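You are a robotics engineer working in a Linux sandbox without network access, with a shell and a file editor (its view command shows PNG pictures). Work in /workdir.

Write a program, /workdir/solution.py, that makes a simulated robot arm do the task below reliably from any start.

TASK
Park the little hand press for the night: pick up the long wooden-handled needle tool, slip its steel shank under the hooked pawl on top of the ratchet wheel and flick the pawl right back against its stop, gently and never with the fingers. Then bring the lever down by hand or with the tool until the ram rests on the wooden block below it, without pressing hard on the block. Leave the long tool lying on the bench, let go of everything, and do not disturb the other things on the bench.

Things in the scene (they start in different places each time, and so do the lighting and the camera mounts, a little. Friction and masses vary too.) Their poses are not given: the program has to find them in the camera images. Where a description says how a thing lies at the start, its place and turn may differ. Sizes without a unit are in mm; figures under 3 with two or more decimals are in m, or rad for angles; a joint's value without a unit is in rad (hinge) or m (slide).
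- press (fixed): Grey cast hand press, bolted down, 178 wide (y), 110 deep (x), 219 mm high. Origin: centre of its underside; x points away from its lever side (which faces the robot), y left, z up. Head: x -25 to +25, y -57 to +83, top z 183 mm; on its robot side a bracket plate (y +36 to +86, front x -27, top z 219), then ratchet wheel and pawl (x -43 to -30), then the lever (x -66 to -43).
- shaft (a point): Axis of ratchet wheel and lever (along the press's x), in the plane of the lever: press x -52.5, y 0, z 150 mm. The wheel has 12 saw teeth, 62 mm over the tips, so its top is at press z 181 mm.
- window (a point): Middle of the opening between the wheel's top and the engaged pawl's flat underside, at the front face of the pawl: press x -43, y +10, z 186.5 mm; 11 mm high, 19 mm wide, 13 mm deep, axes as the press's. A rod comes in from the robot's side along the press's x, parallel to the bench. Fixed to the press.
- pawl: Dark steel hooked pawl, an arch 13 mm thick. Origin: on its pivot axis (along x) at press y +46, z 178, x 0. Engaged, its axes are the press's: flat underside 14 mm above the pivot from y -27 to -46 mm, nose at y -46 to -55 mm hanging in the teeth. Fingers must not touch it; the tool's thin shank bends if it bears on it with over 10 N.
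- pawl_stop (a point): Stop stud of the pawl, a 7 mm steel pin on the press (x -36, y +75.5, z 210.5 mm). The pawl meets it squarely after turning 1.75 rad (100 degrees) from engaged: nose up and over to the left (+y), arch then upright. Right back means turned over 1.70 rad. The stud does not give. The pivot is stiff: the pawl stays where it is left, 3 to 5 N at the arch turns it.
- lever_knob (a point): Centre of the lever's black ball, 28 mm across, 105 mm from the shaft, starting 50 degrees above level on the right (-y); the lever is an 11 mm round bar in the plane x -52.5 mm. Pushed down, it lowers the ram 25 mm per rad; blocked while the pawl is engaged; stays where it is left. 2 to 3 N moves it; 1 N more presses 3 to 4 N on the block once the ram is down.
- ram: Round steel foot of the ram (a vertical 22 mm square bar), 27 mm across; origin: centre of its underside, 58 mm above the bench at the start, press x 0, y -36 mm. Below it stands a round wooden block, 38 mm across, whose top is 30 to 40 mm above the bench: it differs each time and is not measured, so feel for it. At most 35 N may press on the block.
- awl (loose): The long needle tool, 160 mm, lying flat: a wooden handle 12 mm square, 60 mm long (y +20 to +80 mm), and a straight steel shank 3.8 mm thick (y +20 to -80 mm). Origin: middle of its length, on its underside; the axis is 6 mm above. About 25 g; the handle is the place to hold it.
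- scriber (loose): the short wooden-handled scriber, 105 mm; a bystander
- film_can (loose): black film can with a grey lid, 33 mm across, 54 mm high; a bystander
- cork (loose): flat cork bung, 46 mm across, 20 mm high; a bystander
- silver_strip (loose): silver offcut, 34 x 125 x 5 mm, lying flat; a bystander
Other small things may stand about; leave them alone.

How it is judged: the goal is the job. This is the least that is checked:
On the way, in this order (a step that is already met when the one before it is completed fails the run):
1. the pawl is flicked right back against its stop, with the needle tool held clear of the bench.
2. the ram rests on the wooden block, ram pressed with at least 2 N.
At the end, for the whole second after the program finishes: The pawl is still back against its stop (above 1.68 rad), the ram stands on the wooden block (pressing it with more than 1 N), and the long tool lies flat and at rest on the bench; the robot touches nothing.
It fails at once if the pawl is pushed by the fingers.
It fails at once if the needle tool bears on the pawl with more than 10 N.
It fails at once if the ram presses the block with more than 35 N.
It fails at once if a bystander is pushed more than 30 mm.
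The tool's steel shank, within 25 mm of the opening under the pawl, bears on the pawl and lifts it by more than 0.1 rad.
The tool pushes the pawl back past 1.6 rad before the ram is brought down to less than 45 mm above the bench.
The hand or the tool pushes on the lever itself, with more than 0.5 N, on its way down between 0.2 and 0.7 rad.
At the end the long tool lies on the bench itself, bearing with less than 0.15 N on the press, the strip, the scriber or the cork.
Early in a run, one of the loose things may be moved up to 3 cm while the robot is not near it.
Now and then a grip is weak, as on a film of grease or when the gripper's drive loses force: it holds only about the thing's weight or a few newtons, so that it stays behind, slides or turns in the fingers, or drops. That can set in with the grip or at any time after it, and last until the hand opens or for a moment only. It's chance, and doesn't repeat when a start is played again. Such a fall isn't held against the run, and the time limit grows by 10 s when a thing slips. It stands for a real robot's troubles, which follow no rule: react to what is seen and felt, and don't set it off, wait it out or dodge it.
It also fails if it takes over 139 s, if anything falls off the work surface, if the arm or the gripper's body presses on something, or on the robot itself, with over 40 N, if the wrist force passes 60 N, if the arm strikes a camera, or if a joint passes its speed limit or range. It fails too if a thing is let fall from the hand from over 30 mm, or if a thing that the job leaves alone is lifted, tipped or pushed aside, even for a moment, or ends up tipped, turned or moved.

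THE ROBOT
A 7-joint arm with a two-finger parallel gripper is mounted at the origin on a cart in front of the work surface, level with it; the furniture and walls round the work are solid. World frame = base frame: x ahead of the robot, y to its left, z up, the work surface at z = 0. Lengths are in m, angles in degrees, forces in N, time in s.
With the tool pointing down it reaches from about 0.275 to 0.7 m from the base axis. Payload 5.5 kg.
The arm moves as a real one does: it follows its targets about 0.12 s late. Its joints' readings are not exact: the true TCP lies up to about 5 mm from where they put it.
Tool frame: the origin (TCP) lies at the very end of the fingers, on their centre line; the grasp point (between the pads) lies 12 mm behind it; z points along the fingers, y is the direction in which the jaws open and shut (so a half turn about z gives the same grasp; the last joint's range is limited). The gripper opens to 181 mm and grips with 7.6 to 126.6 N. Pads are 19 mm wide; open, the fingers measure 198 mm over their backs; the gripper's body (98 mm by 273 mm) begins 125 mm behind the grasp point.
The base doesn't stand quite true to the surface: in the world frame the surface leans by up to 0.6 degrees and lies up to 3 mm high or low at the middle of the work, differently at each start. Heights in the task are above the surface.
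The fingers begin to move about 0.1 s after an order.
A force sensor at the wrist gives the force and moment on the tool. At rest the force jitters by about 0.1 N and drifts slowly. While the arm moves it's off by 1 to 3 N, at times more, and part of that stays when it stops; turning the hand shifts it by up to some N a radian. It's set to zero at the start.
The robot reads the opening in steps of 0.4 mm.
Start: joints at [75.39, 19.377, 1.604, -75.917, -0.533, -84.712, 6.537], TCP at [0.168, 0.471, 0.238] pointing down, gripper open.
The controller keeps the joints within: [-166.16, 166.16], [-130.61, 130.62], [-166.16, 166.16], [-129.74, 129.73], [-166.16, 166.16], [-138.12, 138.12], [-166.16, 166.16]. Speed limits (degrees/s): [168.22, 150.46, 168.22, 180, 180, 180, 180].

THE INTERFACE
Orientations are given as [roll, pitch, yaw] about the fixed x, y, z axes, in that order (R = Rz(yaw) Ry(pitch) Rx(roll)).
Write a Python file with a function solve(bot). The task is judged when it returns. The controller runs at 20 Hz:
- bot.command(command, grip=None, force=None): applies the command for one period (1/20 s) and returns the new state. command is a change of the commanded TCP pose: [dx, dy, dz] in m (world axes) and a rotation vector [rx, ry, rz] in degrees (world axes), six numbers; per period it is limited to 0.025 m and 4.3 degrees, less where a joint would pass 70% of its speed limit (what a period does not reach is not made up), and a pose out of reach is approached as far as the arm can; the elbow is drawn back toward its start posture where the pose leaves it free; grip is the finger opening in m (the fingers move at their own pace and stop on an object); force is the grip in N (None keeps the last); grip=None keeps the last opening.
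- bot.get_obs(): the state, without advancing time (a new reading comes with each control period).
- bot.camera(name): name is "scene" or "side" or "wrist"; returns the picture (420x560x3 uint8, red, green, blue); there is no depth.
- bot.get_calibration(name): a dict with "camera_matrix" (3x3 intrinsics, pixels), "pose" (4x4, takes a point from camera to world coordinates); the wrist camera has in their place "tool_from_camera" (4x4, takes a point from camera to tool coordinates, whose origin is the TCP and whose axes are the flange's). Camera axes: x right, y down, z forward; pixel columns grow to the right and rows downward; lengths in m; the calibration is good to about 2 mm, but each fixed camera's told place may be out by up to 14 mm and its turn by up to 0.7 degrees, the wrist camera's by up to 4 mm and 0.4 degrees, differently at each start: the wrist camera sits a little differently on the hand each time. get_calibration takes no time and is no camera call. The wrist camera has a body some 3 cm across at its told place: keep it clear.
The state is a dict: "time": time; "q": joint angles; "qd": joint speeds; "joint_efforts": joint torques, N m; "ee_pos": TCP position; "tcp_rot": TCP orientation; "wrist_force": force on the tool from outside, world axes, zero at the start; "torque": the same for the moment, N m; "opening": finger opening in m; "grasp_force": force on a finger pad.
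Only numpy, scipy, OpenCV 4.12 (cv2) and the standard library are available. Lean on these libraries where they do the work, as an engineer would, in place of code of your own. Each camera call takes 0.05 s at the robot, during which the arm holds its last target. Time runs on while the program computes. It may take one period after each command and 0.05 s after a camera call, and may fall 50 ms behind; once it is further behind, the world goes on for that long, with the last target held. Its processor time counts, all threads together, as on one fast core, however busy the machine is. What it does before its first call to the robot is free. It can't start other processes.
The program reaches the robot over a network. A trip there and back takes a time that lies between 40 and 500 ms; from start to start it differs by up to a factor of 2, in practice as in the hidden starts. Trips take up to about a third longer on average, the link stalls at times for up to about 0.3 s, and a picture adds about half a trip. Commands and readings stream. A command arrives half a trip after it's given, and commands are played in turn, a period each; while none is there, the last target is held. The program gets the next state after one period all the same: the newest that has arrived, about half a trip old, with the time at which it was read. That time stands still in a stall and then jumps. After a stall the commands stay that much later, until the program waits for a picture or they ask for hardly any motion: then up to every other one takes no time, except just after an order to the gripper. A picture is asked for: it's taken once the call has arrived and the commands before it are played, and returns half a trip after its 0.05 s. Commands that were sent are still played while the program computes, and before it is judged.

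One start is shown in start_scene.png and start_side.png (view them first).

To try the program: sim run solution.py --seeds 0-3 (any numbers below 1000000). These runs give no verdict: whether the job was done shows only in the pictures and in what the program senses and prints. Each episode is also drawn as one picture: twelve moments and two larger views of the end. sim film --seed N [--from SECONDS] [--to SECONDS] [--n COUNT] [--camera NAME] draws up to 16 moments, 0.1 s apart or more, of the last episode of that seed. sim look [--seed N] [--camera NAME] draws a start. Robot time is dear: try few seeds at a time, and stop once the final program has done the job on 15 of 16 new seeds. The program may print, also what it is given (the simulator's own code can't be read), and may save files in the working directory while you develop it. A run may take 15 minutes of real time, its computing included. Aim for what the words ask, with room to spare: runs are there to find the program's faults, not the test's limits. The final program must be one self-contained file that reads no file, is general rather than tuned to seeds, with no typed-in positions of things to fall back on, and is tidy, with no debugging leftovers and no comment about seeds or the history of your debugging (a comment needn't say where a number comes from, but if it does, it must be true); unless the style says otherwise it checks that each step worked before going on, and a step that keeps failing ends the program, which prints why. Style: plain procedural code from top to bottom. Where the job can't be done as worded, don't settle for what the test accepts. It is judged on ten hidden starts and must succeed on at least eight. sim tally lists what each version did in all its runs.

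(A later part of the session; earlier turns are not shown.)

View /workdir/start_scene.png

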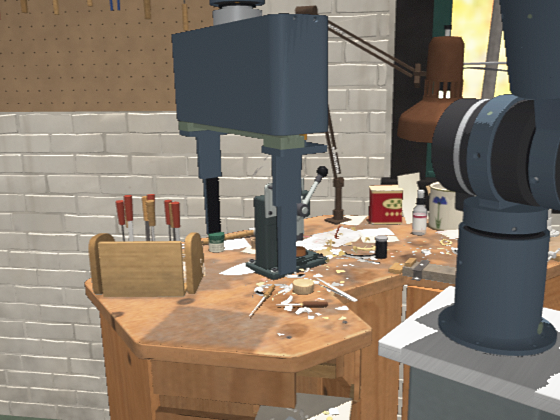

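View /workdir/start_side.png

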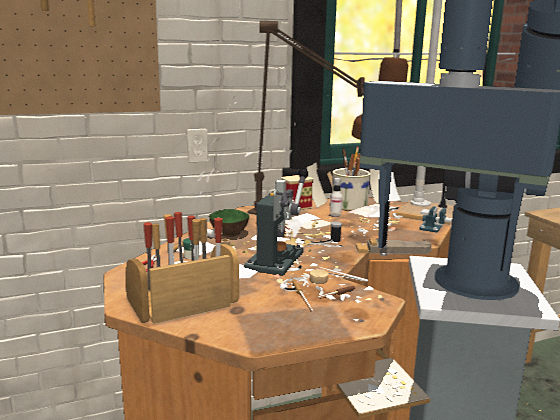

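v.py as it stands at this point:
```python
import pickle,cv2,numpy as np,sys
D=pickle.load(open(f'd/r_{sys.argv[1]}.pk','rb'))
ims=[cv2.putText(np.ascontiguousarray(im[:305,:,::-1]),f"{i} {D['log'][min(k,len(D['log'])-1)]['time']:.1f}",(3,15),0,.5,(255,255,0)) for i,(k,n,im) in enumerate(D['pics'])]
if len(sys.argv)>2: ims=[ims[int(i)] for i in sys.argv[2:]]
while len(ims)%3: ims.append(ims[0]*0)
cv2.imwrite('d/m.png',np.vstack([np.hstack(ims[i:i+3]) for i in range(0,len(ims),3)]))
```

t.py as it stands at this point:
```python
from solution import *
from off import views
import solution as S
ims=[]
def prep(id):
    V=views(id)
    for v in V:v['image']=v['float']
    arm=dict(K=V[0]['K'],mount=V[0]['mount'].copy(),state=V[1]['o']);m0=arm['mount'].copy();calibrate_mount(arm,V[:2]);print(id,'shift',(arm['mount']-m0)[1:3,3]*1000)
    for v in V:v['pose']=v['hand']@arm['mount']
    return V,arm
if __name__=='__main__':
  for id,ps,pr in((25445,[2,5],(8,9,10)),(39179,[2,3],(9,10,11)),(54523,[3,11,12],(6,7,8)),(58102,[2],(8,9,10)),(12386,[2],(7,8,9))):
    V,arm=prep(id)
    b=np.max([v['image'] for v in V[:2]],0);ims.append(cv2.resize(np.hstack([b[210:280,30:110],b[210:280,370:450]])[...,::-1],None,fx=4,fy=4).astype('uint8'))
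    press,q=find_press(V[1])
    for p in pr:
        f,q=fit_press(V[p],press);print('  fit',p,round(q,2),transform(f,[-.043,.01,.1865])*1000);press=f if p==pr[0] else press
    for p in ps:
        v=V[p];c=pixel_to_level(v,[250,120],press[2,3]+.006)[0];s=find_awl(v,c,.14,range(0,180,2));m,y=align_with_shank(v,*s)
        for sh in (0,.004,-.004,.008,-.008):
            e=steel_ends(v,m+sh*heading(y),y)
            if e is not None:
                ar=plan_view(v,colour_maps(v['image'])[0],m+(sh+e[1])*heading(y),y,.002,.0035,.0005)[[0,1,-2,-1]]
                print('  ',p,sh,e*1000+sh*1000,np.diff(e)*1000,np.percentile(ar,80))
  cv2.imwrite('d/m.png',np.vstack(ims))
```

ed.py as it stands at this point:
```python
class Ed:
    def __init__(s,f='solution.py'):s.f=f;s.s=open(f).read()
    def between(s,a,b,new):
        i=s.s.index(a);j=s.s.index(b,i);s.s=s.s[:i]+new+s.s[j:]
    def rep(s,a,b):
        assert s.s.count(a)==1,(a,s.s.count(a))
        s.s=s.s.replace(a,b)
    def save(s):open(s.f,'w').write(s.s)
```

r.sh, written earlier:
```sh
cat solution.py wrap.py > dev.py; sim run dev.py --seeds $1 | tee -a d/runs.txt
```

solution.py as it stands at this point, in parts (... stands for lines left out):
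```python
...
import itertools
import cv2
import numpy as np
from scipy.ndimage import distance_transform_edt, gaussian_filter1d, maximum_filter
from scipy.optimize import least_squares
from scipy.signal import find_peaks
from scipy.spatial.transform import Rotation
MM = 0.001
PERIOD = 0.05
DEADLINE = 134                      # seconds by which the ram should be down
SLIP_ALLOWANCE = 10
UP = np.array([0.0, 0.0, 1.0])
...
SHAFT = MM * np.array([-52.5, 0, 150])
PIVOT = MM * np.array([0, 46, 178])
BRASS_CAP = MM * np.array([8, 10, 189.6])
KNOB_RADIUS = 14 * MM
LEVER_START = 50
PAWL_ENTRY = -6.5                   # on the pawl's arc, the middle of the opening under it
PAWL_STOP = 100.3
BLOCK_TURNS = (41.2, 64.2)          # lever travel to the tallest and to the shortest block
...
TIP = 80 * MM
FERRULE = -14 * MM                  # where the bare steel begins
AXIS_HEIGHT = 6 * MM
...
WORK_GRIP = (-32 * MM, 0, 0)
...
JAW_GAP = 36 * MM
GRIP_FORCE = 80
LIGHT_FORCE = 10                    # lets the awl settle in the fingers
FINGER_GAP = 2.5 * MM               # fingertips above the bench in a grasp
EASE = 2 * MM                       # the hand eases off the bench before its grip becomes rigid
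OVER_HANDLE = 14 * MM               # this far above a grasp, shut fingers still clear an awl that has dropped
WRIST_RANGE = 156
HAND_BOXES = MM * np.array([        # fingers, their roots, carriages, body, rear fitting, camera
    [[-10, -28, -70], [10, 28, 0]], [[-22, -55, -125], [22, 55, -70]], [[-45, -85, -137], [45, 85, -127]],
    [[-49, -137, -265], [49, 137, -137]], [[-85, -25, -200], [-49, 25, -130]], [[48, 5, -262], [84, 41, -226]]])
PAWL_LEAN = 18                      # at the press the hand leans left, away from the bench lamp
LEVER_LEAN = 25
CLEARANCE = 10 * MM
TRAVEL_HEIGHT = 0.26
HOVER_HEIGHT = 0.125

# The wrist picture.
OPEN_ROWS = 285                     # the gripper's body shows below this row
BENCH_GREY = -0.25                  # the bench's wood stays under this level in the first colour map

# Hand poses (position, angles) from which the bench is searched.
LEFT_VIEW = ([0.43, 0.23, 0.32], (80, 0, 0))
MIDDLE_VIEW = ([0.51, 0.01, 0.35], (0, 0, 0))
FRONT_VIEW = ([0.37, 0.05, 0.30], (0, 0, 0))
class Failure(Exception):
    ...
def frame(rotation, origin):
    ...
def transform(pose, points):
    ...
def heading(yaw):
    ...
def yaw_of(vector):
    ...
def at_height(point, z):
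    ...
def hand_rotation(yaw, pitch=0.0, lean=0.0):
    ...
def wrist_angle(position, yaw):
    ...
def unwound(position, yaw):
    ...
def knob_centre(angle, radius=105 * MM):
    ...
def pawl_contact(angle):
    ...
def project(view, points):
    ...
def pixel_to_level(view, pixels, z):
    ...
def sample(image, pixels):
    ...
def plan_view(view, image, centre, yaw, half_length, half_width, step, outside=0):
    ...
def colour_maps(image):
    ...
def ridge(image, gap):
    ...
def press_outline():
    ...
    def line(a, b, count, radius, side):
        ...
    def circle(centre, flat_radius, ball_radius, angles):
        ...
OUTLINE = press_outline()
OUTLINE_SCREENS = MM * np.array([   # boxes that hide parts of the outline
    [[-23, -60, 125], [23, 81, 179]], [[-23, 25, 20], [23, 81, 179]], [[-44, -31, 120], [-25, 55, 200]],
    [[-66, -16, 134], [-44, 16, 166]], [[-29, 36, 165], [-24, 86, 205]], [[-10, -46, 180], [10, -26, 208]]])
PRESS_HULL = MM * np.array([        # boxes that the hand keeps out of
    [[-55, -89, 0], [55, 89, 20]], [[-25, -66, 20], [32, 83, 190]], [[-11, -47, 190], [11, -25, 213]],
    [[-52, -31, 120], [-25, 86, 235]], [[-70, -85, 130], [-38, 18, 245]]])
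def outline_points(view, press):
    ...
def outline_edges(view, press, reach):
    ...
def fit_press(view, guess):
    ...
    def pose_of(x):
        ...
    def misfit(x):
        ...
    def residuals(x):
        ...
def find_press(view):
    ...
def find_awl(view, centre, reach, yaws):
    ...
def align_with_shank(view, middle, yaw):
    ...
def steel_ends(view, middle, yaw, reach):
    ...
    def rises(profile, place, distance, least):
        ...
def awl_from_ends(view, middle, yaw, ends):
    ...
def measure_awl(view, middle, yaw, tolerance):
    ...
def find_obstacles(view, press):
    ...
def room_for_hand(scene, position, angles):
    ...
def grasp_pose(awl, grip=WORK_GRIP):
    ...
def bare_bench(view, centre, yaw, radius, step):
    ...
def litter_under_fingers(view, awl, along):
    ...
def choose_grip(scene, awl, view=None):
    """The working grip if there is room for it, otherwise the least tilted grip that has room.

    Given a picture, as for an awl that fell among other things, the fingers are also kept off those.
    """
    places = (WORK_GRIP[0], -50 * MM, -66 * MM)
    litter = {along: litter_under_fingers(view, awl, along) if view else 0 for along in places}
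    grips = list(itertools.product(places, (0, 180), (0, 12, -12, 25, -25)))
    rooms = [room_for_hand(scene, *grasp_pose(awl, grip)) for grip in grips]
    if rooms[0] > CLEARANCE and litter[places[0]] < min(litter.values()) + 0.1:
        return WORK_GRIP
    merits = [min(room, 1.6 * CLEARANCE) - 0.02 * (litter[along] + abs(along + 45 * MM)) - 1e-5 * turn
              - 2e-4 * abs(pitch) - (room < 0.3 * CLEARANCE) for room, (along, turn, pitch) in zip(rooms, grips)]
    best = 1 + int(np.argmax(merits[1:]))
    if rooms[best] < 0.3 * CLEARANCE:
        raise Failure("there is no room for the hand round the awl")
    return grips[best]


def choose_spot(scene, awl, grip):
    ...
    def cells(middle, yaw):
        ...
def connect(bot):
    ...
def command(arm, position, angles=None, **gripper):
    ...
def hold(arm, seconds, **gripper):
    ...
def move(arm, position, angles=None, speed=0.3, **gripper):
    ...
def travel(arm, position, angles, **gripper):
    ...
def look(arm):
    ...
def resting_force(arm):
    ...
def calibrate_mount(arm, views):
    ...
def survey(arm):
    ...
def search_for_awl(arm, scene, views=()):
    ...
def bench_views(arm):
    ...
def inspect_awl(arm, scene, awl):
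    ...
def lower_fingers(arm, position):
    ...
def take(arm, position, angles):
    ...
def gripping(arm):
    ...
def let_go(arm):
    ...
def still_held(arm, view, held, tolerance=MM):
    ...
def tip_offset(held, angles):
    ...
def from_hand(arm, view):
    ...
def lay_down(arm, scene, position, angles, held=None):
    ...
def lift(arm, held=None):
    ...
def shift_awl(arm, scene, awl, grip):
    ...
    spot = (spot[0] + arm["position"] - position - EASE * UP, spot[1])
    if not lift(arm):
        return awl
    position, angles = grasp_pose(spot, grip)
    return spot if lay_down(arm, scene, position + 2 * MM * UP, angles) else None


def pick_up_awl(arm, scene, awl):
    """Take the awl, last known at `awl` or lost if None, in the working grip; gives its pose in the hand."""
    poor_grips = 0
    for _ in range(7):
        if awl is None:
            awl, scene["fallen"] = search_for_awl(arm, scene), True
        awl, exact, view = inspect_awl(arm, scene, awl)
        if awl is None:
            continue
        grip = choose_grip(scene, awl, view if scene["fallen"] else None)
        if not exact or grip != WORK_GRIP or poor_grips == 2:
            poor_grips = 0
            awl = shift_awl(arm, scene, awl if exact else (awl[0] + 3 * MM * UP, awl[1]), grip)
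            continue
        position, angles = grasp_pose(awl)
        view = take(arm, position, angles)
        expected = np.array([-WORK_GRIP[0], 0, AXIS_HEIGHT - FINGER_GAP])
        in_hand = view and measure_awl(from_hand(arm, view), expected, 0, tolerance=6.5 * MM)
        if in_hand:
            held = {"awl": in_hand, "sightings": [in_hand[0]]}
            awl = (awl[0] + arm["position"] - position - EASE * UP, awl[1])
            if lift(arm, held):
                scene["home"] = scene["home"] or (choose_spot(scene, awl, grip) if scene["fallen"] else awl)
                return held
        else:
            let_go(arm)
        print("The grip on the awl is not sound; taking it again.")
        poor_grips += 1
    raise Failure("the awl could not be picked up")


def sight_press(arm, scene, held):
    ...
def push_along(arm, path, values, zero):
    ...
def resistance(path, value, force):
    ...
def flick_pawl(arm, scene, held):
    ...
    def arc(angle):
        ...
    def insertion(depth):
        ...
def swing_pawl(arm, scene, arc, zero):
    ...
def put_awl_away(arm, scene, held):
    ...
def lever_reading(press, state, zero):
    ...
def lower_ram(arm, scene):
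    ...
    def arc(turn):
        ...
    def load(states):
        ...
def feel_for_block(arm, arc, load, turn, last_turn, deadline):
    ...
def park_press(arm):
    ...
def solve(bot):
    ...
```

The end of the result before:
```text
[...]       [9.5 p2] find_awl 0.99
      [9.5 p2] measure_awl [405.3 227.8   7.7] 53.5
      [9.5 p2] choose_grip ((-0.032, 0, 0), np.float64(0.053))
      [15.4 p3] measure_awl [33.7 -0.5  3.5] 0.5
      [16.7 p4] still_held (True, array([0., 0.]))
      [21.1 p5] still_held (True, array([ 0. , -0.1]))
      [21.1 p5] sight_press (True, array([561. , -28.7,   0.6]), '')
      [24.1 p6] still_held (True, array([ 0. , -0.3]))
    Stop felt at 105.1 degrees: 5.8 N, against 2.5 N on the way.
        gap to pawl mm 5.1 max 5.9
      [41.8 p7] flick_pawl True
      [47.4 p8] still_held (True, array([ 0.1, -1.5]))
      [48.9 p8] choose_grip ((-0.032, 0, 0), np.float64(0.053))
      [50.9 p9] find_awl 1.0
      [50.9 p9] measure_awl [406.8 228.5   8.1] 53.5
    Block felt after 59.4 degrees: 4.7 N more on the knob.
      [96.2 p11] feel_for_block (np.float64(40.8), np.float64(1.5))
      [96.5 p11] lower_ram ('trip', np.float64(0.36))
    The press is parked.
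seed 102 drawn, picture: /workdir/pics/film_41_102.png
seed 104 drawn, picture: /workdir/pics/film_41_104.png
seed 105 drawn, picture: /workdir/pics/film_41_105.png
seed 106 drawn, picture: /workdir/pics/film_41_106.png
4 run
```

```bash
cd /workdir && python3 v.py 47293 2 3 7 8 9 10; cp d/m.png d/m1.png; python3 v.py 24959 2 9 10; cp d/m.png d/m2.png;  python3 v.py 14502
```

View /workdir/d/m.png

View /workdir/pics/film_41_105.png

View /workdir/d/m1.png

View /workdir/d/m2.png

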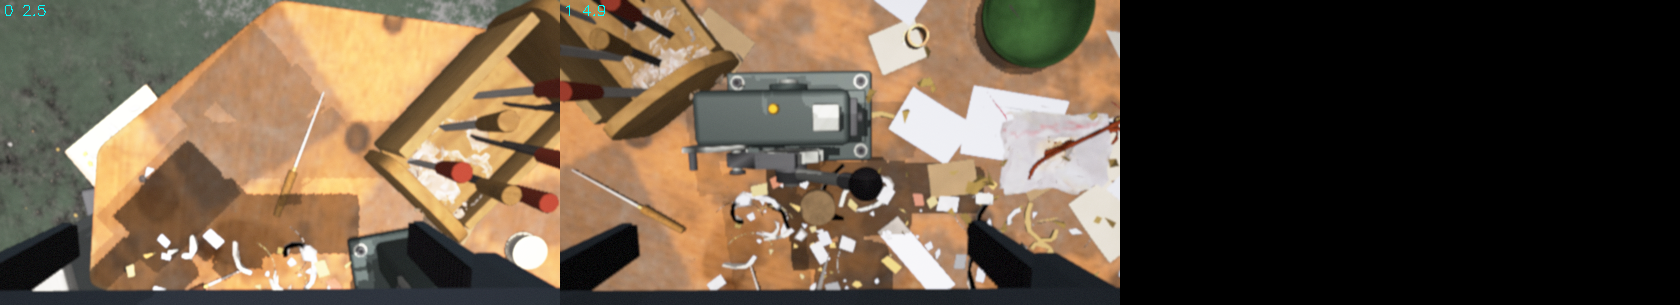

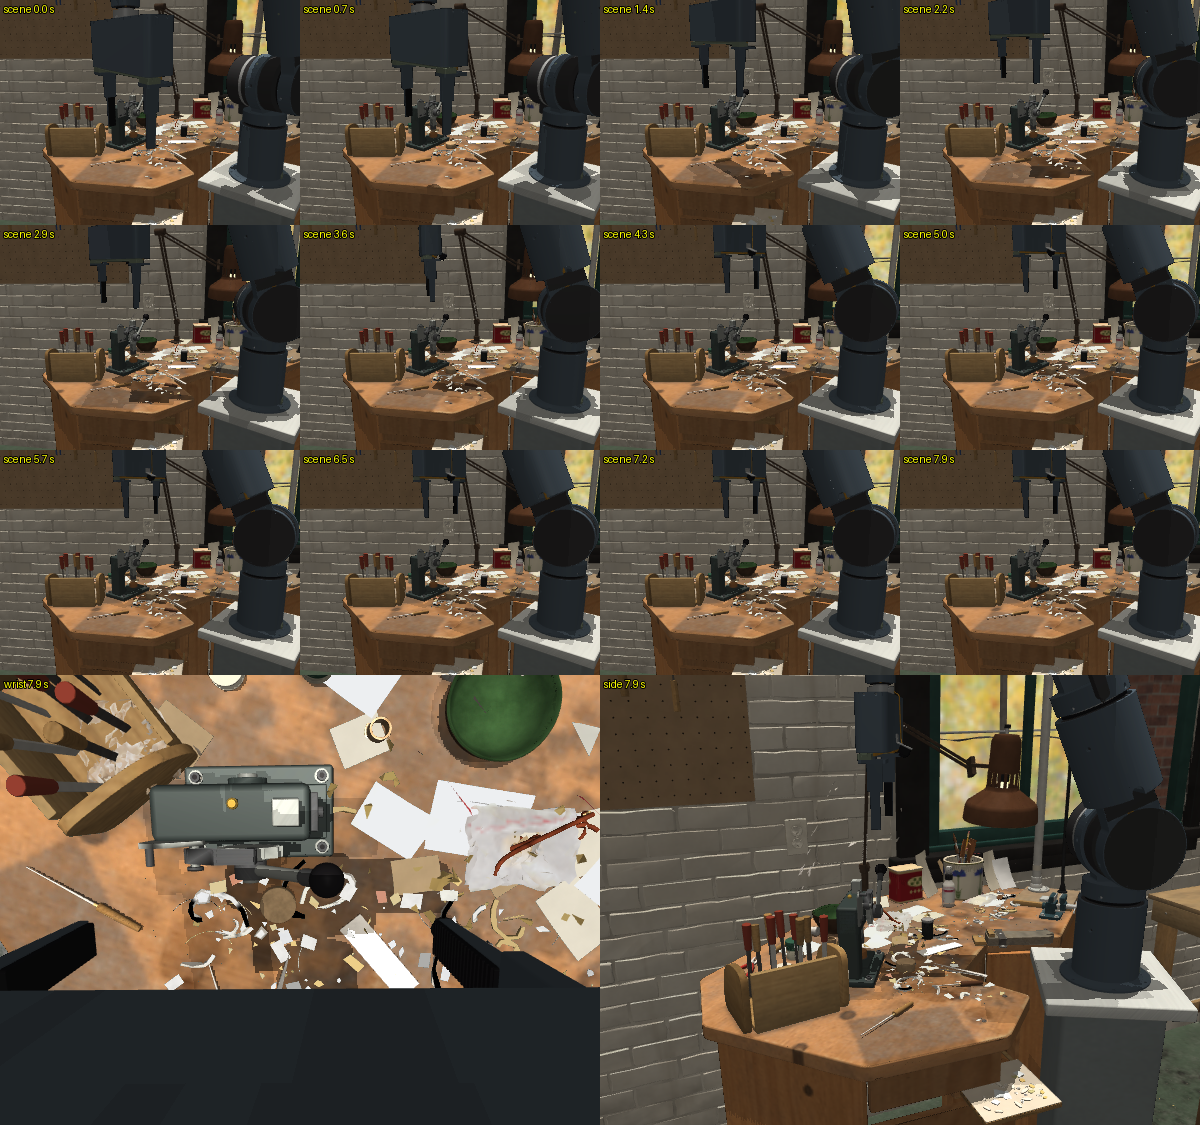

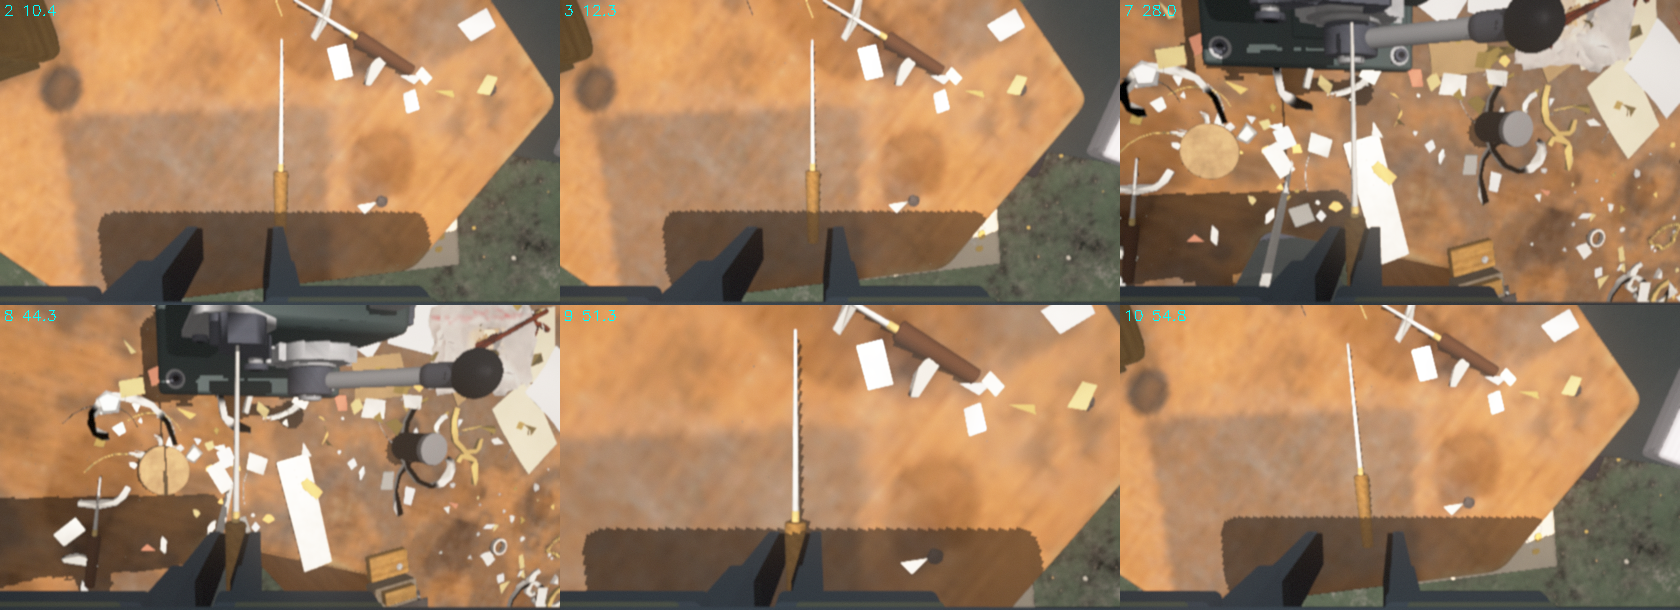

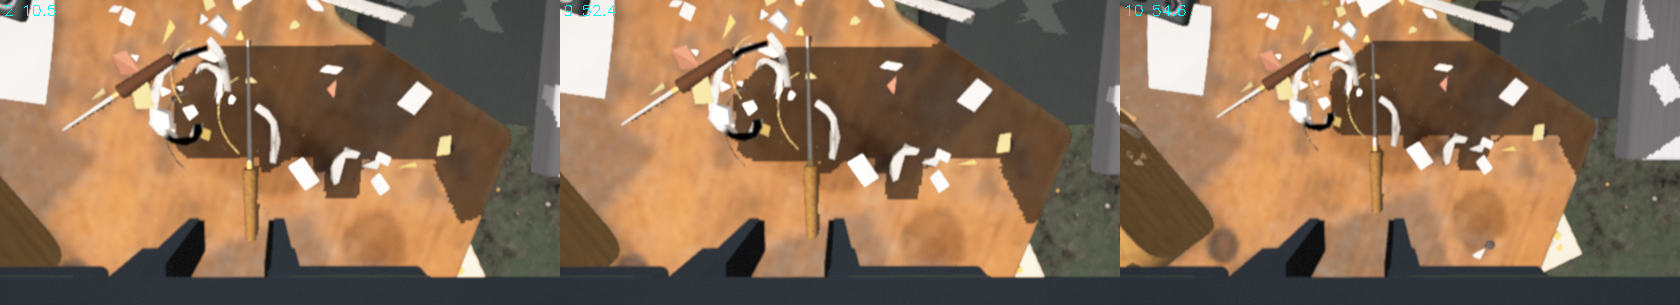

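```bash
cd /workdir && grep -h "find_press\|spot_awl\|search_for_awl" d/runs.txt | sed 's/.*\] \(find_press\|spot_awl\|search\)/\1/' | sort -u | head -70; cat > s2.py <<'E'
from t import *
V,arm=prep(14502);press,q=find_press(V[1])
def room(sc,awl,along,turn,pitch,lean):
    p,a=grasp_pose(awl,(along,turn,pitch));return room_for_hand(sc,p+np.array([0,0,.003*(lean!=0)]),(a[0],a[1],lean))
sc=dict(obstacles=find_obstacles(V[0],press));awl=(np.array([.4782,.2378,.009]),60)
print(len(sc['obstacles']))
for pitch in (0,12,-12,25,-25,35,-35,45,-45):
    print(pitch,[[round(1000*max(room(sc,awl,al,t+dt,pitch,lean) for al in (-.032,-.05,-.066) for t in (0,180))) for dt,lean in ((0,0),(0,12),(0,-12),(20,0),(-20,0))]])
rng=np.random.default_rng(0)
fam={'now':[(0,p,0) for p in (0,12,-12,25,-25)],'p35':[(0,p,0) for p in (35,-35)],'p45':[(0,p,0) for p in (45,-45)],'lean12':[(0,p,l) for p in (0,12,-12,25,-25) for l in (12,-12)],'turn20':[(d,p,0) for p in (0,12,-12,25,-25) for d in (20,-20)]}
N=0;res=[]
for i in range(400):
    pr=frame(Rotation.from_euler('z',rng.uniform(-30,30),degrees=True),[rng.uniform(.46,.6),rng.uniform(-.12,.05),0])
    awl=(np.array([rng.uniform(.36,.52),rng.uniform(.13,.36),.006]),rng.uniform(0,360))
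    ax=transform(np.linalg.inv(pr),awl[0]+np.linspace(-.08,.08,9)[:,None]*heading(awl[1]))
    if np.linalg.norm((np.abs(ax[:,:2])-[.055,.089]).clip(0),axis=1).min()<.04:continue
    N+=1
    sc=dict(obstacles=find_obstacles(V[0],pr))
    if room(sc,awl,-.032,0,0,0)>.01:continue
    f=lambda k:max(room(sc,awl,al,t+d,p,l) for al in (-.032,-.05,-.066) for t in (0,180) for d,p,l in fam[k])
    r=f('now')
    res.append([r]+[f(k) if r<.008 else r for k in list(fam)[1:]])
res=np.array(res);print(N,len(res),(res[:,0]<.003).sum(),(res[:,0]<.008).sum());print(list(fam));print((res[res[:,0]<.008]*1000).round())
E
python3 s2.py
```

```text
find_press [ 466.2 -109.9   -2.5] -3.4 q0.69
find_press [ 467.3 -110.6   -0.5] -3.4 q0.47
find_press [462.7 109.7   2.1] 21.6 q0.74
find_press [515.4 -32.1  -3.3] -14.6 q0.64
find_press [524.5 -20.7  -1.3] -0.9 q0.86
find_press [527.6 -90.   -0.9] -23.0 q0.69
find_press [527.9 -69.3  -2.5] -26.2 q0.71
find_press [540.3  19.9   2.4] -22.0 q0.73
find_press [547.7 -91.4   2.2] 1.9 q0.70
find_press [548.3 -92.    2.8] 1.9 q0.82
find_press [558.5 -30.   -1. ] 21.8 q0.91
find_press [559.9   4.1  -1.6] -27.7 q0.82
find_press [573.1 -42.1   0.9] 0.5 q0.79
find_press [575.  39.   3.] 0.8 q0.81
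find_press [591.2 -61.7  -2.7] -17.8 q0.80
find_press [635.7 -36.2   2.7] 17.6 q0.66
search_for_awl [383.8 238.3   5. ] 52.0
search_for_awl [396.  131.    3.3] 270.0
search_for_awl [397.8 242.4   4.7] 290.0
search_for_awl [478.2 237.8   9. ] 60.0
spot_awl [360.8 211.7   3.5] 202.0
spot_awl [387.  258.7   2.7] 294.0
spot_awl [398.4 258.6   4.4] 162.0
spot_awl [426.4 275.1   5.1] 328.0
spot_awl [468.3 159.3   8.7] 116.0
spot_awl [471.4 308.6   3.5] 118.0
spot_awl [490.7 215.8   8.4] 128.0
spot_awl [492.2 215.6   8.4] 128.0
spot_awl [506.2 175.3   8.8] 302.0
spot_awl [507.1 174.8   8.2] 300.0
spot_awl [509.2 357.3   8.1] 178.0
spot_awl [516.1 319.    6.9] 172.0
spot_awl [587.2  53.7   3.3] 170.0
14502 shift [-3.6421  1.7887]
4731
0 [[0, 0, 0, 0, 0]]
12 [[0, 0, 4, 0, 0]]
-12 [[0, 4, 0, 0, 0]]
25 [[0, 2, 0, 0, 0]]
-25 [[0, 0, 2, 0, 0]]
35 [[0, 8, 0, 4, 5]]
-35 [[0, 0, 8, 4, 0]]
45 [[0, 9, 3, 10, 19]]
-45 [[0, 3, 9, 10, 0]]
377 158 20 25
['now', 'p35', 'p45', 'lean12', 'turn20']
[[ 0. 14. 19. 28. 30.]
 [ 1.  9. 26. 17. 32.]
 [ 0.  5.  9.  0. 14.]
 [ 6. 17. 27. 21. 23.]
 [ 0.  2. 12. 20. 21.]
 [ 0.  0.  0.  4. 11.]
 [ 8.  8.  8. 36. 28.]
 [ 4.  0.  0.  9.  7.]
 [ 4. 23. 15. 27. 47.]
 [ 0.  0.  0.  6. 15.]
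 [ 0. 14. 34.  0. 22.]
 [ 0.  0.  0.  1.  5.]
 [ 2.  0.  1. 19. 20.]
 [ 0.  0.  0.  9.  8.]
 [ 0.  0. 14.  2. 12.]
 [ 0.  0.  0. 14. 14.]
 [ 0.  0.  0. 21. 19.]
 [ 8.  0.  0.  8. 11.]
 [ 2.  0.  3. 13. 10.]
 [ 0.  0.  0.  7.  8.]
 [ 0.  0.  0. 16. 13.]
 [ 0.  0.  0.  1.  0.]
 [ 0.  0.  1. 11.  0.]
 [ 0. 17. 33. 19. 35.]
 [ 0.  0.  0.  0.  8.]]
```

```bash
cd /workdir && cat > s3.py <<'E'
from t import *
import matplotlib;matplotlib.use('Agg');import matplotlib.pyplot as plt
V,arm=prep(14502);press,q=find_press(V[1])
sc=dict(obstacles=find_obstacles(V[0],press));awl=(np.array([.4782,.2378,.009]),60)
for al in (-.032,-.05,-.066):
  print(al)
  for t in range(-90,91,15):
    print(t,[round(1000*max(room_for_hand(sc,*grasp_pose(awl,(al,t,p))),room_for_hand(sc,*grasp_pose(awl,(al,t+180,-p))))) for p in (-35,-25,-12,0,12,25,35)])
o=sc['obstacles'];o=o[o[:,2]>.05];plt.figure(figsize=(8,8));plt.scatter(o[:,0],o[:,1],c=o[:,2],s=4);plt.colorbar();a=awl[0]+np.array([-.08,.08])[:,None]*heading(60);plt.plot(a[:,0],a[:,1]);plt.axis('equal');plt.grid();plt.savefig('d/p.png')
E
python3 s3.py
```

View /workdir/d/p.png

```text
Traceback (most recent call last):
  File "/workdir/s3.py", line 2, in <module>
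    import matplotlib;matplotlib.use('Agg');import matplotlib.pyplot as plt
    ^^^^^^^^^^^^^^^^^
ModuleNotFoundError: No module named 'matplotlib'
```

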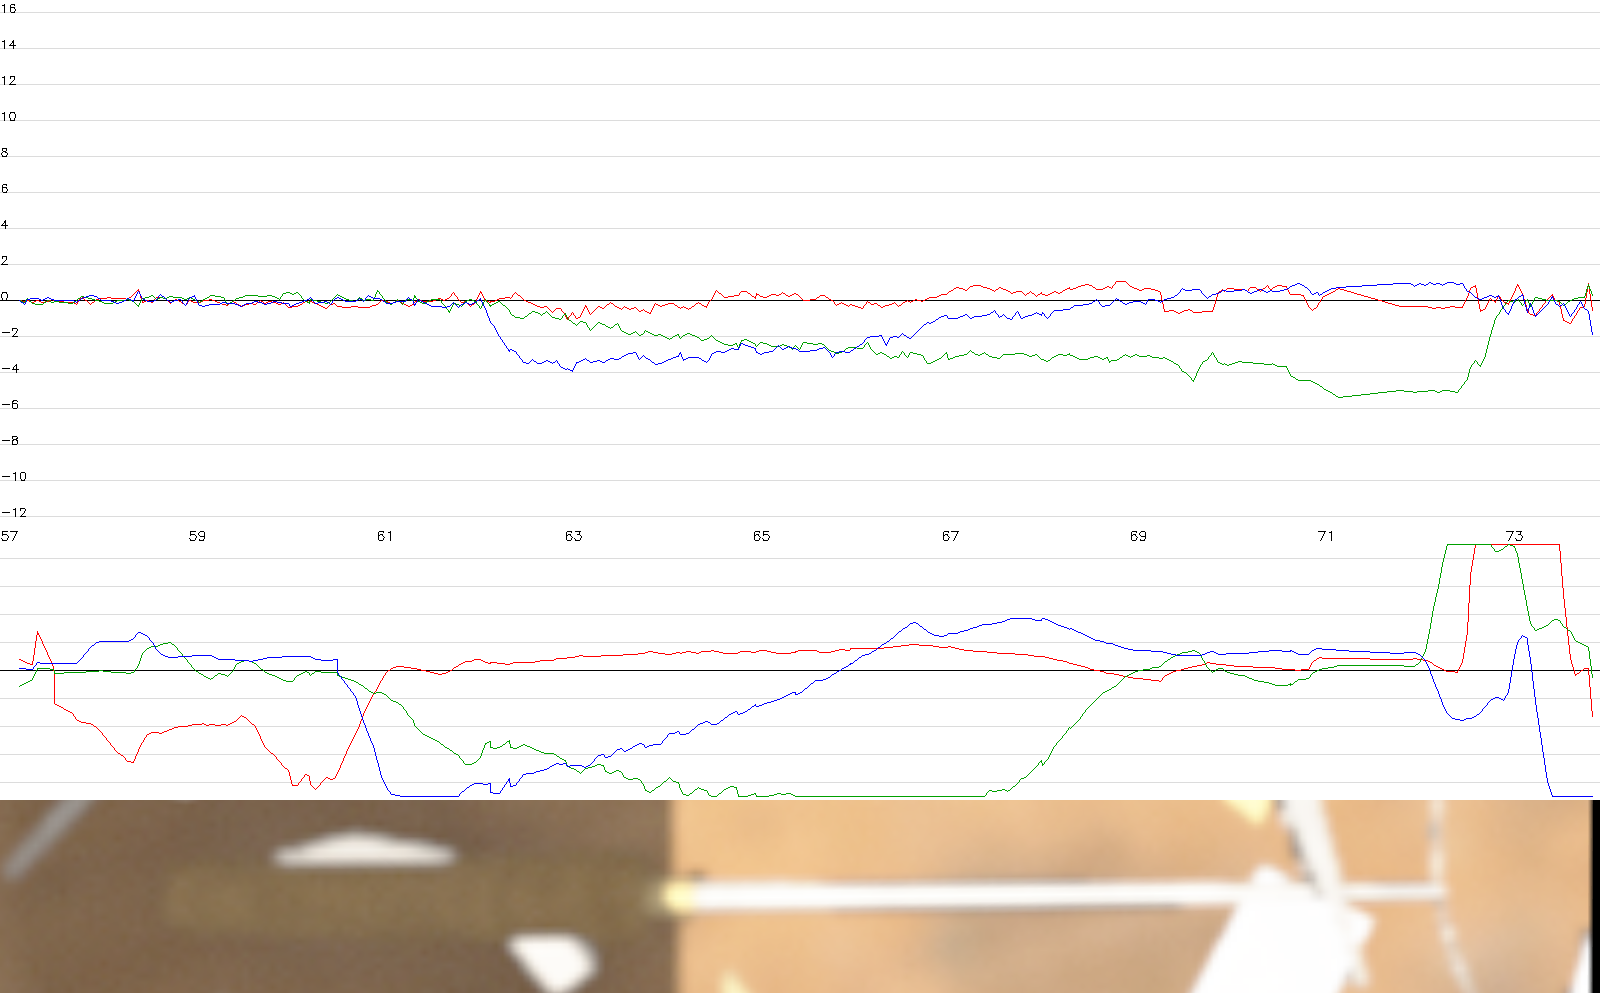

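```bash
cd /workdir && cat > s3.py <<'E'
from t import *
V,arm=prep(14502);press,q=find_press(V[1])
sc=dict(obstacles=find_obstacles(V[0],press));awl=(np.array([.4782,.2378,.009]),60)
for al in (-.032,-.05,-.066):
  print(al)
  for t in range(-90,91,15):
    print(t,[round(1000*max(room_for_hand(sc,*grasp_pose(awl,(al,t,p))),room_for_hand(sc,*grasp_pose(awl,(al,t+180,-p))))) for p in (-35,-25,-12,0,12,25,35)])
o=sc['obstacles'];o=o[o[:,2]>.05];im=np.full((800,800,3),255,np.uint8);f=lambda p:(int(800-(p[1]+.1)*1500),int(800-(p[0]-.25)*1500))
for p in o[np.argsort(o[:,2])]:cv2.circle(im,f(p),2,(0,0,255) if p[2]>.135 else (200,200,0),-1)
a=awl[0]+np.array([-.08,.08])[:,None]*heading(60);cv2.arrowedLine(im,f(a[0]),f(a[1]),0,3);cv2.imwrite('d/p.png',im)
E
python3 s3.py
```

View /workdir/d/p.png

```text
14502 shift [-3.6421  1.7887]
-0.032
-90 [0, 0, 0, 23, 56, 83, 84]
-75 [0, 0, 0, 26, 53, 77, 78]
-60 [0, 0, 0, 10, 29, 58, 73]
-45 [0, 0, 0, 0, 8, 27, 46]
-30 [0, 0, 0, 0, 0, 5, 18]
-15 [0, 0, 0, 0, 0, 0, 0]
0 [0, 0, 0, 0, 0, 0, 0]
15 [0, 0, 0, 0, 0, 0, 0]
30 [19, 0, 0, 0, 0, 0, 0]
45 [39, 29, 0, 0, 0, 0, 0]
60 [63, 45, 25, 0, 0, 0, 0]
75 [81, 65, 37, 15, 0, 0, 0]
90 [84, 83, 56, 23, 0, 0, 0]
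-0.05
-90 [0, 0, 0, 11, 59, 81, 82]
-75 [0, 0, 0, 25, 51, 74, 75]
-60 [0, 0, 0, 3, 32, 65, 70]
-45 [0, 0, 0, 0, 11, 29, 53]
-30 [0, 0, 0, 0, 0, 9, 17]
-15 [0, 0, 0, 0, 0, 0, 0]
0 [0, 0, 0, 0, 0, 0, 0]
15 [0, 0, 0, 0, 0, 0, 0]
30 [9, 0, 0, 0, 0, 0, 0]
45 [33, 17, 0, 0, 0, 0, 0]
60 [57, 40, 21, 0, 0, 0, 0]
75 [84, 64, 37, 15, 0, 0, 0]
90 [82, 81, 59, 11, 0, 0, 0]
-0.066
-90 [0, 0, 0, 11, 59, 81, 82]
-75 [0, 0, 0, 11, 54, 76, 77]
-60 [0, 0, 0, 10, 40, 69, 70]
-45 [0, 0, 0, 0, 6, 37, 61]
-30 [0, 0, 0, 0, 0, 3, 24]
-15 [0, 0, 0, 0, 0, 0, 0]
0 [0, 0, 0, 0, 0, 0, 0]
15 [0, 0, 0, 0, 0, 0, 0]
30 [4, 4, 4, 4, 0, 0, 0]
45 [27, 14, 11, 11, 0, 0, 0]
60 [50, 36, 15, 8, 0, 0, 0]
75 [81, 60, 35, 19, 0, 0, 0]
90 [82, 81, 59, 11, 0, 0, 0]
```

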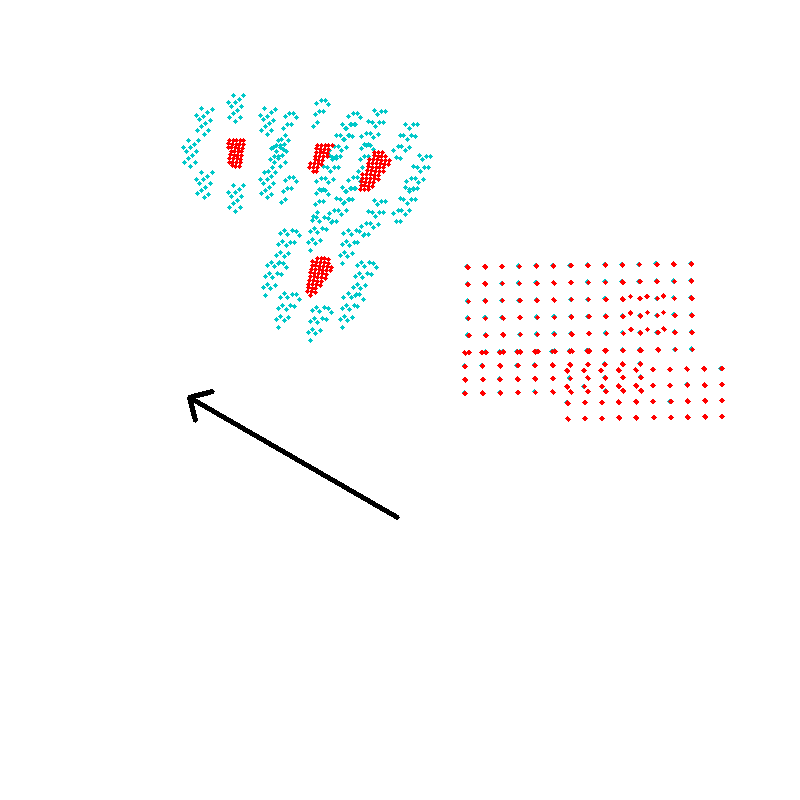

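```bash
cd /workdir && cat > e2.py <<'E'
from ed import Ed
e=Ed()
e.rep('''    best = 1 + int(np.argmax(merits[1:]))
    if rooms[best] < 0.3 * CLEARANCE:
        raise Failure("there is no room for the hand round the awl")
    return grips[best]
''','''    return grips[1 + int(np.argmax(merits[1:]))]


def choose_rake(scene, awl, view):
    """The shortest, barest sideways pull that gives a grip room: the hand's pose beyond the handle, and the pull."""
    step = 2 * MM
    options = []
    for turn in (90, -90):
        ahead = heading(awl[1] + turn)
        bare = bare_bench(view, awl[0], awl[1] + turn + 180, 60 * step, step)
        poses = [grasp_pose((awl[0] + RAKE_REACH * ahead, awl[1]), (-42 * MM, turn, pitch)) for pitch in (0, 12, 25)]
        poses = [pose for pose in poses if room_for_hand(scene, *pose) > CLEARANCE]
        for cells in (15, 25, 35, 45) if poses else ():
            moved = (awl[0] - cells * step * ahead, awl[1])
            grip = choose_grip(scene, moved)
            if room_for_hand(scene, *grasp_pose(moved, grip)) > 1.5 * CLEARANCE:
                litter = 1 - bare[18:103, 68:66 + cells].mean()
                options.append((cells * step + 0.5 * litter + 0.05 * (grip != WORK_GRIP), poses[0], moved[0] - awl[0]))
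    if not options:
        raise Failure("there is no room for the hand round the awl")
    return min(options, key=lambda option: option[0])[1:]
''')
e.rep("(room < 0.3 * CLEARANCE)","(room < LEAST_ROOM)")
e.rep("otherwise the least tilted grip that has room.","otherwise the least tilted grip that has room, if any has.")
e.rep('''CLEARANCE = 10 * MM
''','''CLEARANCE = 10 * MM
LEAST_ROOM = 6 * MM
RAKE_REACH = 28 * MM                # raking fingers come down this far beyond the awl's axis
''')
e.rep('''def pick_up_awl(arm''','''def rake_awl(arm, scene, awl, view):
    """Pull the awl sideways over the bench, out of a corner where no grip fits; gives where it should lie."""
    (position, angles), pull = choose_rake(scene, awl, view)
    travel(arm, at_height(position, HOVER_HEIGHT), angles)
    position = lower_fingers(arm, position) + MM * UP
    move(arm, position + pull - 10 * MM * heading(angles[0]), speed=0.06)
    move(arm, position + pull + 20 * MM * UP, speed=0.08)
    return awl[0] + pull, awl[1]


def pick_up_awl(arm''')
e.rep('''        if not exact or grip != WORK_GRIP or poor_grips == 2:
''','''        if room_for_hand(scene, *grasp_pose(awl, grip)) < LEAST_ROOM:
            awl = rake_awl(arm, scene, awl, view)
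            continue
        if not exact or grip != WORK_GRIP or poor_grips == 2:
''')
e.save()
E
python3 e2.py; echo "_tr('choose_rake',lambda r,a:r)" >> wrap.py
cat > s2.py <<'E'
from t import *
import time
V,arm=prep(14502)
rng=np.random.default_rng(0)
for i in range(400):
    pr=frame(Rotation.from_euler('z',rng.uniform(-30,30),degrees=True),[rng.uniform(.46,.62),rng.uniform(-.12,.11),0])
    awl=(np.array([rng.uniform(.36,.52),rng.uniform(.13,.36),.006]),rng.uniform(0,360))
    ax=transform(np.linalg.inv(pr),awl[0]+np.linspace(-.08,.08,9)[:,None]*heading(awl[1]))
    if np.linalg.norm((np.abs(ax[:,:2])-[.055,.089]).clip(0),axis=1).min()<.04:continue
    sc=dict(obstacles=find_obstacles(V[0],pr))
    if room_for_hand(sc,*grasp_pose(awl))>.01 or room_for_hand(sc,*grasp_pose(awl,choose_grip(sc,awl)))>LEAST_ROOM:continue
    t=time.time()
    try:r=choose_rake(sc,awl,V[0]);r=(np.round(r[0][1]),(r[1]*1000).round())
    except Failure:r='NONE'
    print((pr[:2,3]*1000).round(),(awl[0][:2]*1000).round(),round(awl[1]),r,round(time.time()-t,2))
E
python3 s2.py; python3 - <<'E'
import pickle
D=pickle.load(open('/workdir/d/r_47293.pk','rb'))
for o in D['log']:
    if 48<o['time']<52.5 and round(o['time']*20)%4==0:print(round(o['time'],2),round(o['ee_pos'][2],4),round(o['opening'],4),round(o['grasp_force'],1),[round(x,1) for x in o['wrist_force']])
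E
```

```text
14502 shift [-3.6421  1.7887]
[484. -16.] [487. 183.] 19 NONE 0.03
[616.  85.] [492. 240.] 84 (array([-6., 12.,  0.]), array([-70.,   8.,   0.])) 0.07
[ 606. -105.] [494. 218.] 117 (array([27., 12.,  0.]), array([-27., -14.,   0.])) 0.04
[581.  39.] [506. 319.] 64 (array([-26.,   0.,   0.]), array([-45.,  22.,   0.])) 0.07
[562.  61.] [457. 174.] 42 (array([-48.,  12.,   0.]), array([-47.,  52.,   0.])) 0.05
[553.  49.] [487. 265.] 47 (array([-43.,  12.,   0.]), array([-37.,  34.,   0.])) 0.04
[580.  34.] [429. 161.] 239 (array([-31.,  12.,   0.]), array([-26.,  15.,   0.])) 0.06
[575.  90.] [511. 315.] 44 (array([-46.,   0.,   0.]), array([-35.,  36.,   0.])) 0.04
[493.  20.] [362. 156.] 58 (array([-32.,  12.,   0.]), array([-59.,  37.,   0.])) 0.06
[619.  77.] [459. 175.] 248 (array([-22.,  12.,   0.]), array([-46.,  19.,   0.])) 0.07
[477.  77.] [417. 261.] 181 (array([-89.,  25.,   0.]), array([-2., 70.,  0.])) 0.07
[592.  37.] [510. 275.] 81 (array([-9., 12.,  0.]), array([-69.,  11.,   0.])) 0.08
[519.  89.] [492. 327.] 38 (array([-52.,   0.,   0.]), array([-19.,  23.,   0.])) 0.04
[473.  26.] [495. 196.] 188 NONE 0.01
[499.  78.] [388. 240.] 47 (array([-43.,  12.,   0.]), array([-22.,  20.,   0.])) 0.04
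[571. -19.] [494. 204.] 224 NONE 0.01
[543. -34.] [501. 207.] 239 (array([-31.,  25.,   0.]), array([-60.,  37.,   0.])) 0.03
[482. 103.] [500. 331.] 172 (array([-98.,  25.,   0.]), array([ 4., 30.,  0.])) 0.04
[538.  72.] [386. 163.] 85 (array([-5., 12.,  0.]), array([-90.,   8.,   0.])) 0.07
[618.  19.] [505. 212.] 99 NONE 0.01
[570.  -7.] [492. 171.] 65 (array([-25.,  12.,   0.]), array([-63.,  30.,   0.])) 0.07
[502. -97.] [506. 132.] 126 (array([36.,  0.,  0.]), array([-56., -42.,   0.])) 0.03
[535.  89.] [473. 213.] 67 NONE 0.01
[487.  28.] [489. 197.] 175 NONE 0.01
48.17 0.2596 0.011 80.0 [np.float64(-3.2), np.float64(-0.6), np.float64(-1.5)]
48.38 0.2626 0.011 80.0 [np.float64(-3.2), np.float64(1.0), np.float64(0.8)]
48.58 0.2623 0.011 80.0 [np.float64(-2.3), np.float64(-0.7), np.float64(-0.1)]
48.77 0.2553 0.011 80.0 [np.float64(-3.3), np.float64(0.2), np.float64(1.6)]
48.83 0.2501 0.011 80.0 [np.float64(-2.8), np.float64(-0.4), np.float64(0.9)]
48.98 0.2232 0.011 80.0 [np.float64(-2.4), np.float64(-0.2), np.float64(0.7)]
49.19 0.1653 0.011 80.0 [np.float64(-3.4), np.float64(-0.4), np.float64(-1.0)]
49.4 0.1381 0.011 80.0 [np.float64(-2.7), np.float64(-0.8), np.float64(-0.4)]
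49.58 0.1319 0.0117 9.9 [np.float64(-3.1), np.float64(-0.7), np.float64(-0.1)]
49.79 0.1263 0.0117 9.9 [np.float64(-3.0), np.float64(-1.0), np.float64(-0.2)]
49.83 0.1239 0.0117 9.9 [np.float64(-3.1), np.float64(-0.5), np.float64(0.3)]
49.98 0.1077 0.0117 9.9 [np.float64(-2.7), np.float64(-0.3), np.float64(-1.0)]
50.02 0.1012 0.0117 9.9 [np.float64(-4.1), np.float64(-0.6), np.float64(-0.0)]
50.17 0.0813 0.0117 9.9 [np.float64(-3.3), np.float64(-0.1), np.float64(-0.0)]
50.23 0.0748 0.0117 9.9 [np.float64(-3.0), np.float64(-0.8), np.float64(-1.0)]
50.41 0.0509 0.0117 9.9 [np.float64(-3.8), np.float64(0.2), np.float64(0.5)]
51.38 0.0187 0.0117 9.9 [np.float64(-2.8), np.float64(-0.7), np.float64(-0.2)]
51.58 0.0187 0.0117 9.9 [np.float64(-2.8), np.float64(-0.7), np.float64(-0.2)]
51.81 0.0187 0.0117 9.9 [np.float64(-2.7), np.float64(-0.6), np.float64(-0.3)]
52.01 0.0186 0.0117 9.9 [np.float64(-2.9), np.float64(-0.7), np.float64(-0.3)]
52.17 0.0186 0.0295 0.0 [np.float64(-2.7), np.float64(-0.6), np.float64(0.1)]
52.23 0.0186 0.0337 0.0 [np.float64(-2.8), np.float64(-0.5), np.float64(0.1)]
52.39 0.0185 0.0359 0.0 [np.float64(-2.8), np.float64(-0.4), np.float64(0.1)]
```

```bash
cd /workdir && python3 - <<'E'
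from ed import Ed
e=Ed()
e.rep('''        poses = [grasp_pose((awl[0] + RAKE_REACH * ahead, awl[1]), (-42 * MM, turn, pitch)) for pitch in (0, 12, 25)]
''','''        beyond = (awl[0] + RAKE_REACH * ahead, awl[1])
        poses = [grasp_pose(beyond, (-42 * MM, turn, pitch)) for pitch in (0, 12, 25, 35)]
''')
e.save()
E
python3 s2.py | grep -c NONE; sh r.sh 105,107,108
```

```text
4
seed 105: ran (83.38 s, 0.9 s of it while the program computed)
  peaks (forces smoothed over 0.04 s; joint_speed as a share of its limit): {'wrist_N': 9.61, 'joint_speed': 0.41}
  printed:
    id 14502
      [4.9 p1] find_press [575.  39.   3.] 0.8 q0.81
      [4.9 p1] find_awl 1.0
      [4.9 p1] search_for_awl [478.2 237.8   9. ] 60.0
      [4.9 p1] choose_grip ((-0.05, 0, 0), np.float64(0.0))
      [8.9 p2] find_awl 1.0
      [8.9 p2] measure_awl [465.1 265.   10.2] 59.4
      [8.9 p2] choose_grip ((-0.032, 180, 0), np.float64(0.003))
      [8.9 p2] choose_grip ((-0.05, 0, 0), np.float64(0.0))
      [8.9 p2] choose_grip ((-0.05, 0, 0), np.float64(0.0))
      [8.9 p2] choose_grip ((-0.05, 0, 0), np.float64(0.0))
      [8.9 p2] choose_grip ((-0.05, 0, 0), np.float64(0.0))
      [8.9 p2] choose_grip ((-0.032, 0, 0), np.float64(0.018))
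      [8.9 p2] choose_grip ((-0.032, 0, 0), np.float64(0.024))
      [8.9 p2] choose_grip ((-0.032, 0, 0), np.float64(0.038))
      [8.9 p2] choose_grip ((-0.032, 0, 0), np.float64(0.056))
      [8.9 p2] choose_rake ((array([0.4678, 0.2146, 0.0067]), (np.float64(-30.601298391819), 0, 0)), array([-0.0258,  0.0153,  0.    ]))
      [17.5 p2] choose_grip ((-0.032, 0, 0), np.float64(0.018))
      [21.0 p3] find_awl 1.0
      [21.0 p3] measure_awl [439.  280.9   9.8] 59.9
      [21.0 p3] choose_grip ((-0.032, 0, 0), np.float64(0.019))
      [26.5 p4] measure_awl [32.2  0.   3.2] 0.6
      [27.8 p5] still_held (True, array([ 0. , -0.1]))
      [31.7 p6] still_held (True, array([ 0.2, -0.2]))
      [31.7 p6] sight_press (True, array([572.9,  39.5,   1.8]), '')
      [34.8 p7] still_held (True, array([ 0.3, -0.2]))
    Stop felt at 103.7 degrees: 5.5 N, against 2.8 N on the way.
        gap to pawl mm 6.3 max 5.5
      [51.7 p8] flick_pawl True
      [56.8 p9] still_held (True, array([0.5, 0.7]))
      [58.4 p9] choose_grip ((-0.032, 0, 0), np.float64(0.019))
      [60.4 p10] find_awl 1.0
      [60.4 p10] measure_awl [440.5 280.9  11.3] 60.5
    Block felt after 46.8 degrees: 4.8 N more on the knob.
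      [81.0 p12] feel_for_block (np.float64(41.5), np.float64(2.3))
      [81.5 p12] lower_ram ('trip', np.float64(0.32))
    The press is parked.
seed 107: ran (118.29 s, 0.85 s of it while the program computed)
  peaks (forces smoothed over 0.04 s; joint_speed as a share of its limit): {'wrist_N': 11.93, 'joint_speed': 0.45}
  printed:
    id 86845
      [5.5 p1] find_press [561.7 -80.3   1. ] -18.5 q0.78
      [5.5 p1] find_awl 1.0
      [5.5 p1] search_for_awl [391.7 296.5   7. ] 172.0
      [5.5 p1] choose_grip ((-0.032, 0, 0), np.float64(0.06))
      [11.3 p2] find_awl 1.0
      [11.3 p2] measure_awl [377.8 275.7   6.2] 172.8
      [11.3 p2] choose_grip ((-0.032, 0, 0), np.float64(0.066))
      [17.5 p3] measure_awl None
    The grip on the awl is not sound; taking it again.
      [18.4 p3] choose_grip ((-0.032, 0, 0), np.float64(0.066))
      [20.7 p4] find_awl 1.0
      [20.7 p4] measure_awl [377.6 276.    6.2] 172.4
      [20.7 p4] choose_grip ((-0.032, 0, 0), np.float64(0.066))
      [26.4 p5] measure_awl [31.9  0.   2. ] 0.3
      [27.9 p6] still_held (True, array([0. , 0.3]))
      [33.9 p7] still_held (True, array([-0.1,  0.1]))
      [33.9 p7] sight_press (True, array([560.3, -78.7,   0.7]), '')
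      [37.2 p8] still_held (True, array([-0.1,  0. ]))
    Stop felt at 106.4 degrees: 5.7 N, against 2.8 N on the way.
        gap to pawl mm 5.4 max 6.2
      [55.8 p9] flick_pawl True
      [63.1 p10] still_held (True, array([ 0.3, -0.7]))
      [64.7 p10] choose_grip ((-0.032, 0, 0), np.float64(0.066))
      [67.1 p11] find_awl 1.0
      [67.1 p11] measure_awl [379.4 276.8   6.6] 172.4
    Block felt after 57.7 degrees: 5.5 N more on the knob.
      [115.7 p13] feel_for_block (np.float64(41.4), np.float64(2.2))
      [116.2 p13] lower_ram ('trip', np.float64(0.54))
    The press is parked.
seed 108: ran (96.04 s, 0.87 s of it while the program computed)
  peaks (forces smoothed over 0.04 s; joint_speed as a share of its limit): {'wrist_N': 16.93, 'joint_speed': 0.55}
  printed:
    id 61987
      [5.1 p1] find_press [545.3 -87.2   3.9] -24.2 q0.64
      [5.1 p1] find_awl 1.0
      [5.1 p1] search_for_awl [414.3 165.2   9.9] 256.0
      [5.1 p1] choose_grip ((-0.032, 0, 0), np.float64(0.021))
      [9.8 p2] find_awl 0.84
      [9.8 p2] measure_awl [393.7 165.8   8.4] 257.5
      [9.8 p2] choose_grip ((-0.032, 0, 0), np.float64(0.03))
      [15.3 p3] measure_awl [31.5 -0.2  3.5] 0.0
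      [16.6 p4] still_held (True, array([0., 0.]))
      [20.8 p5] still_held (True, array([-0.1,  0.1]))
      [20.8 p5] sight_press (True, array([547.1, -84.7,   2.9]), '')
      [24.1 p6] still_held (True, array([-0.1,  0.1]))
    Stop felt at 105.5 degrees: 6.1 N, against 2.7 N on the way.
        gap to pawl mm 4.5 max 6.4
      [42.1 p7] flick_pawl True
      [47.5 p8] still_held (True, array([-0.1,  0. ]))
      [49.0 p8] choose_grip ((-0.032, 0, 0), np.float64(0.03))
      [51.2 p9] find_awl 0.88
      [51.2 p9] measure_awl [394.2 167.2   8.8] 258.0
    Block felt after 55.7 degrees: 4.4 N more on the knob.
      [93.7 p11] feel_for_block (np.float64(40.4), np.float64(1.2))
      [94.1 p11] lower_ram ('trip', np.float64(0.39))
    The press is parked.
seed 105 drawn, picture: /workdir/pics/film_44_105.png
seed 107 drawn, picture: /workdir/pics/film_44_107.png
seed 108 drawn, picture: /workdir/pics/film_44_108.png
3 run
```

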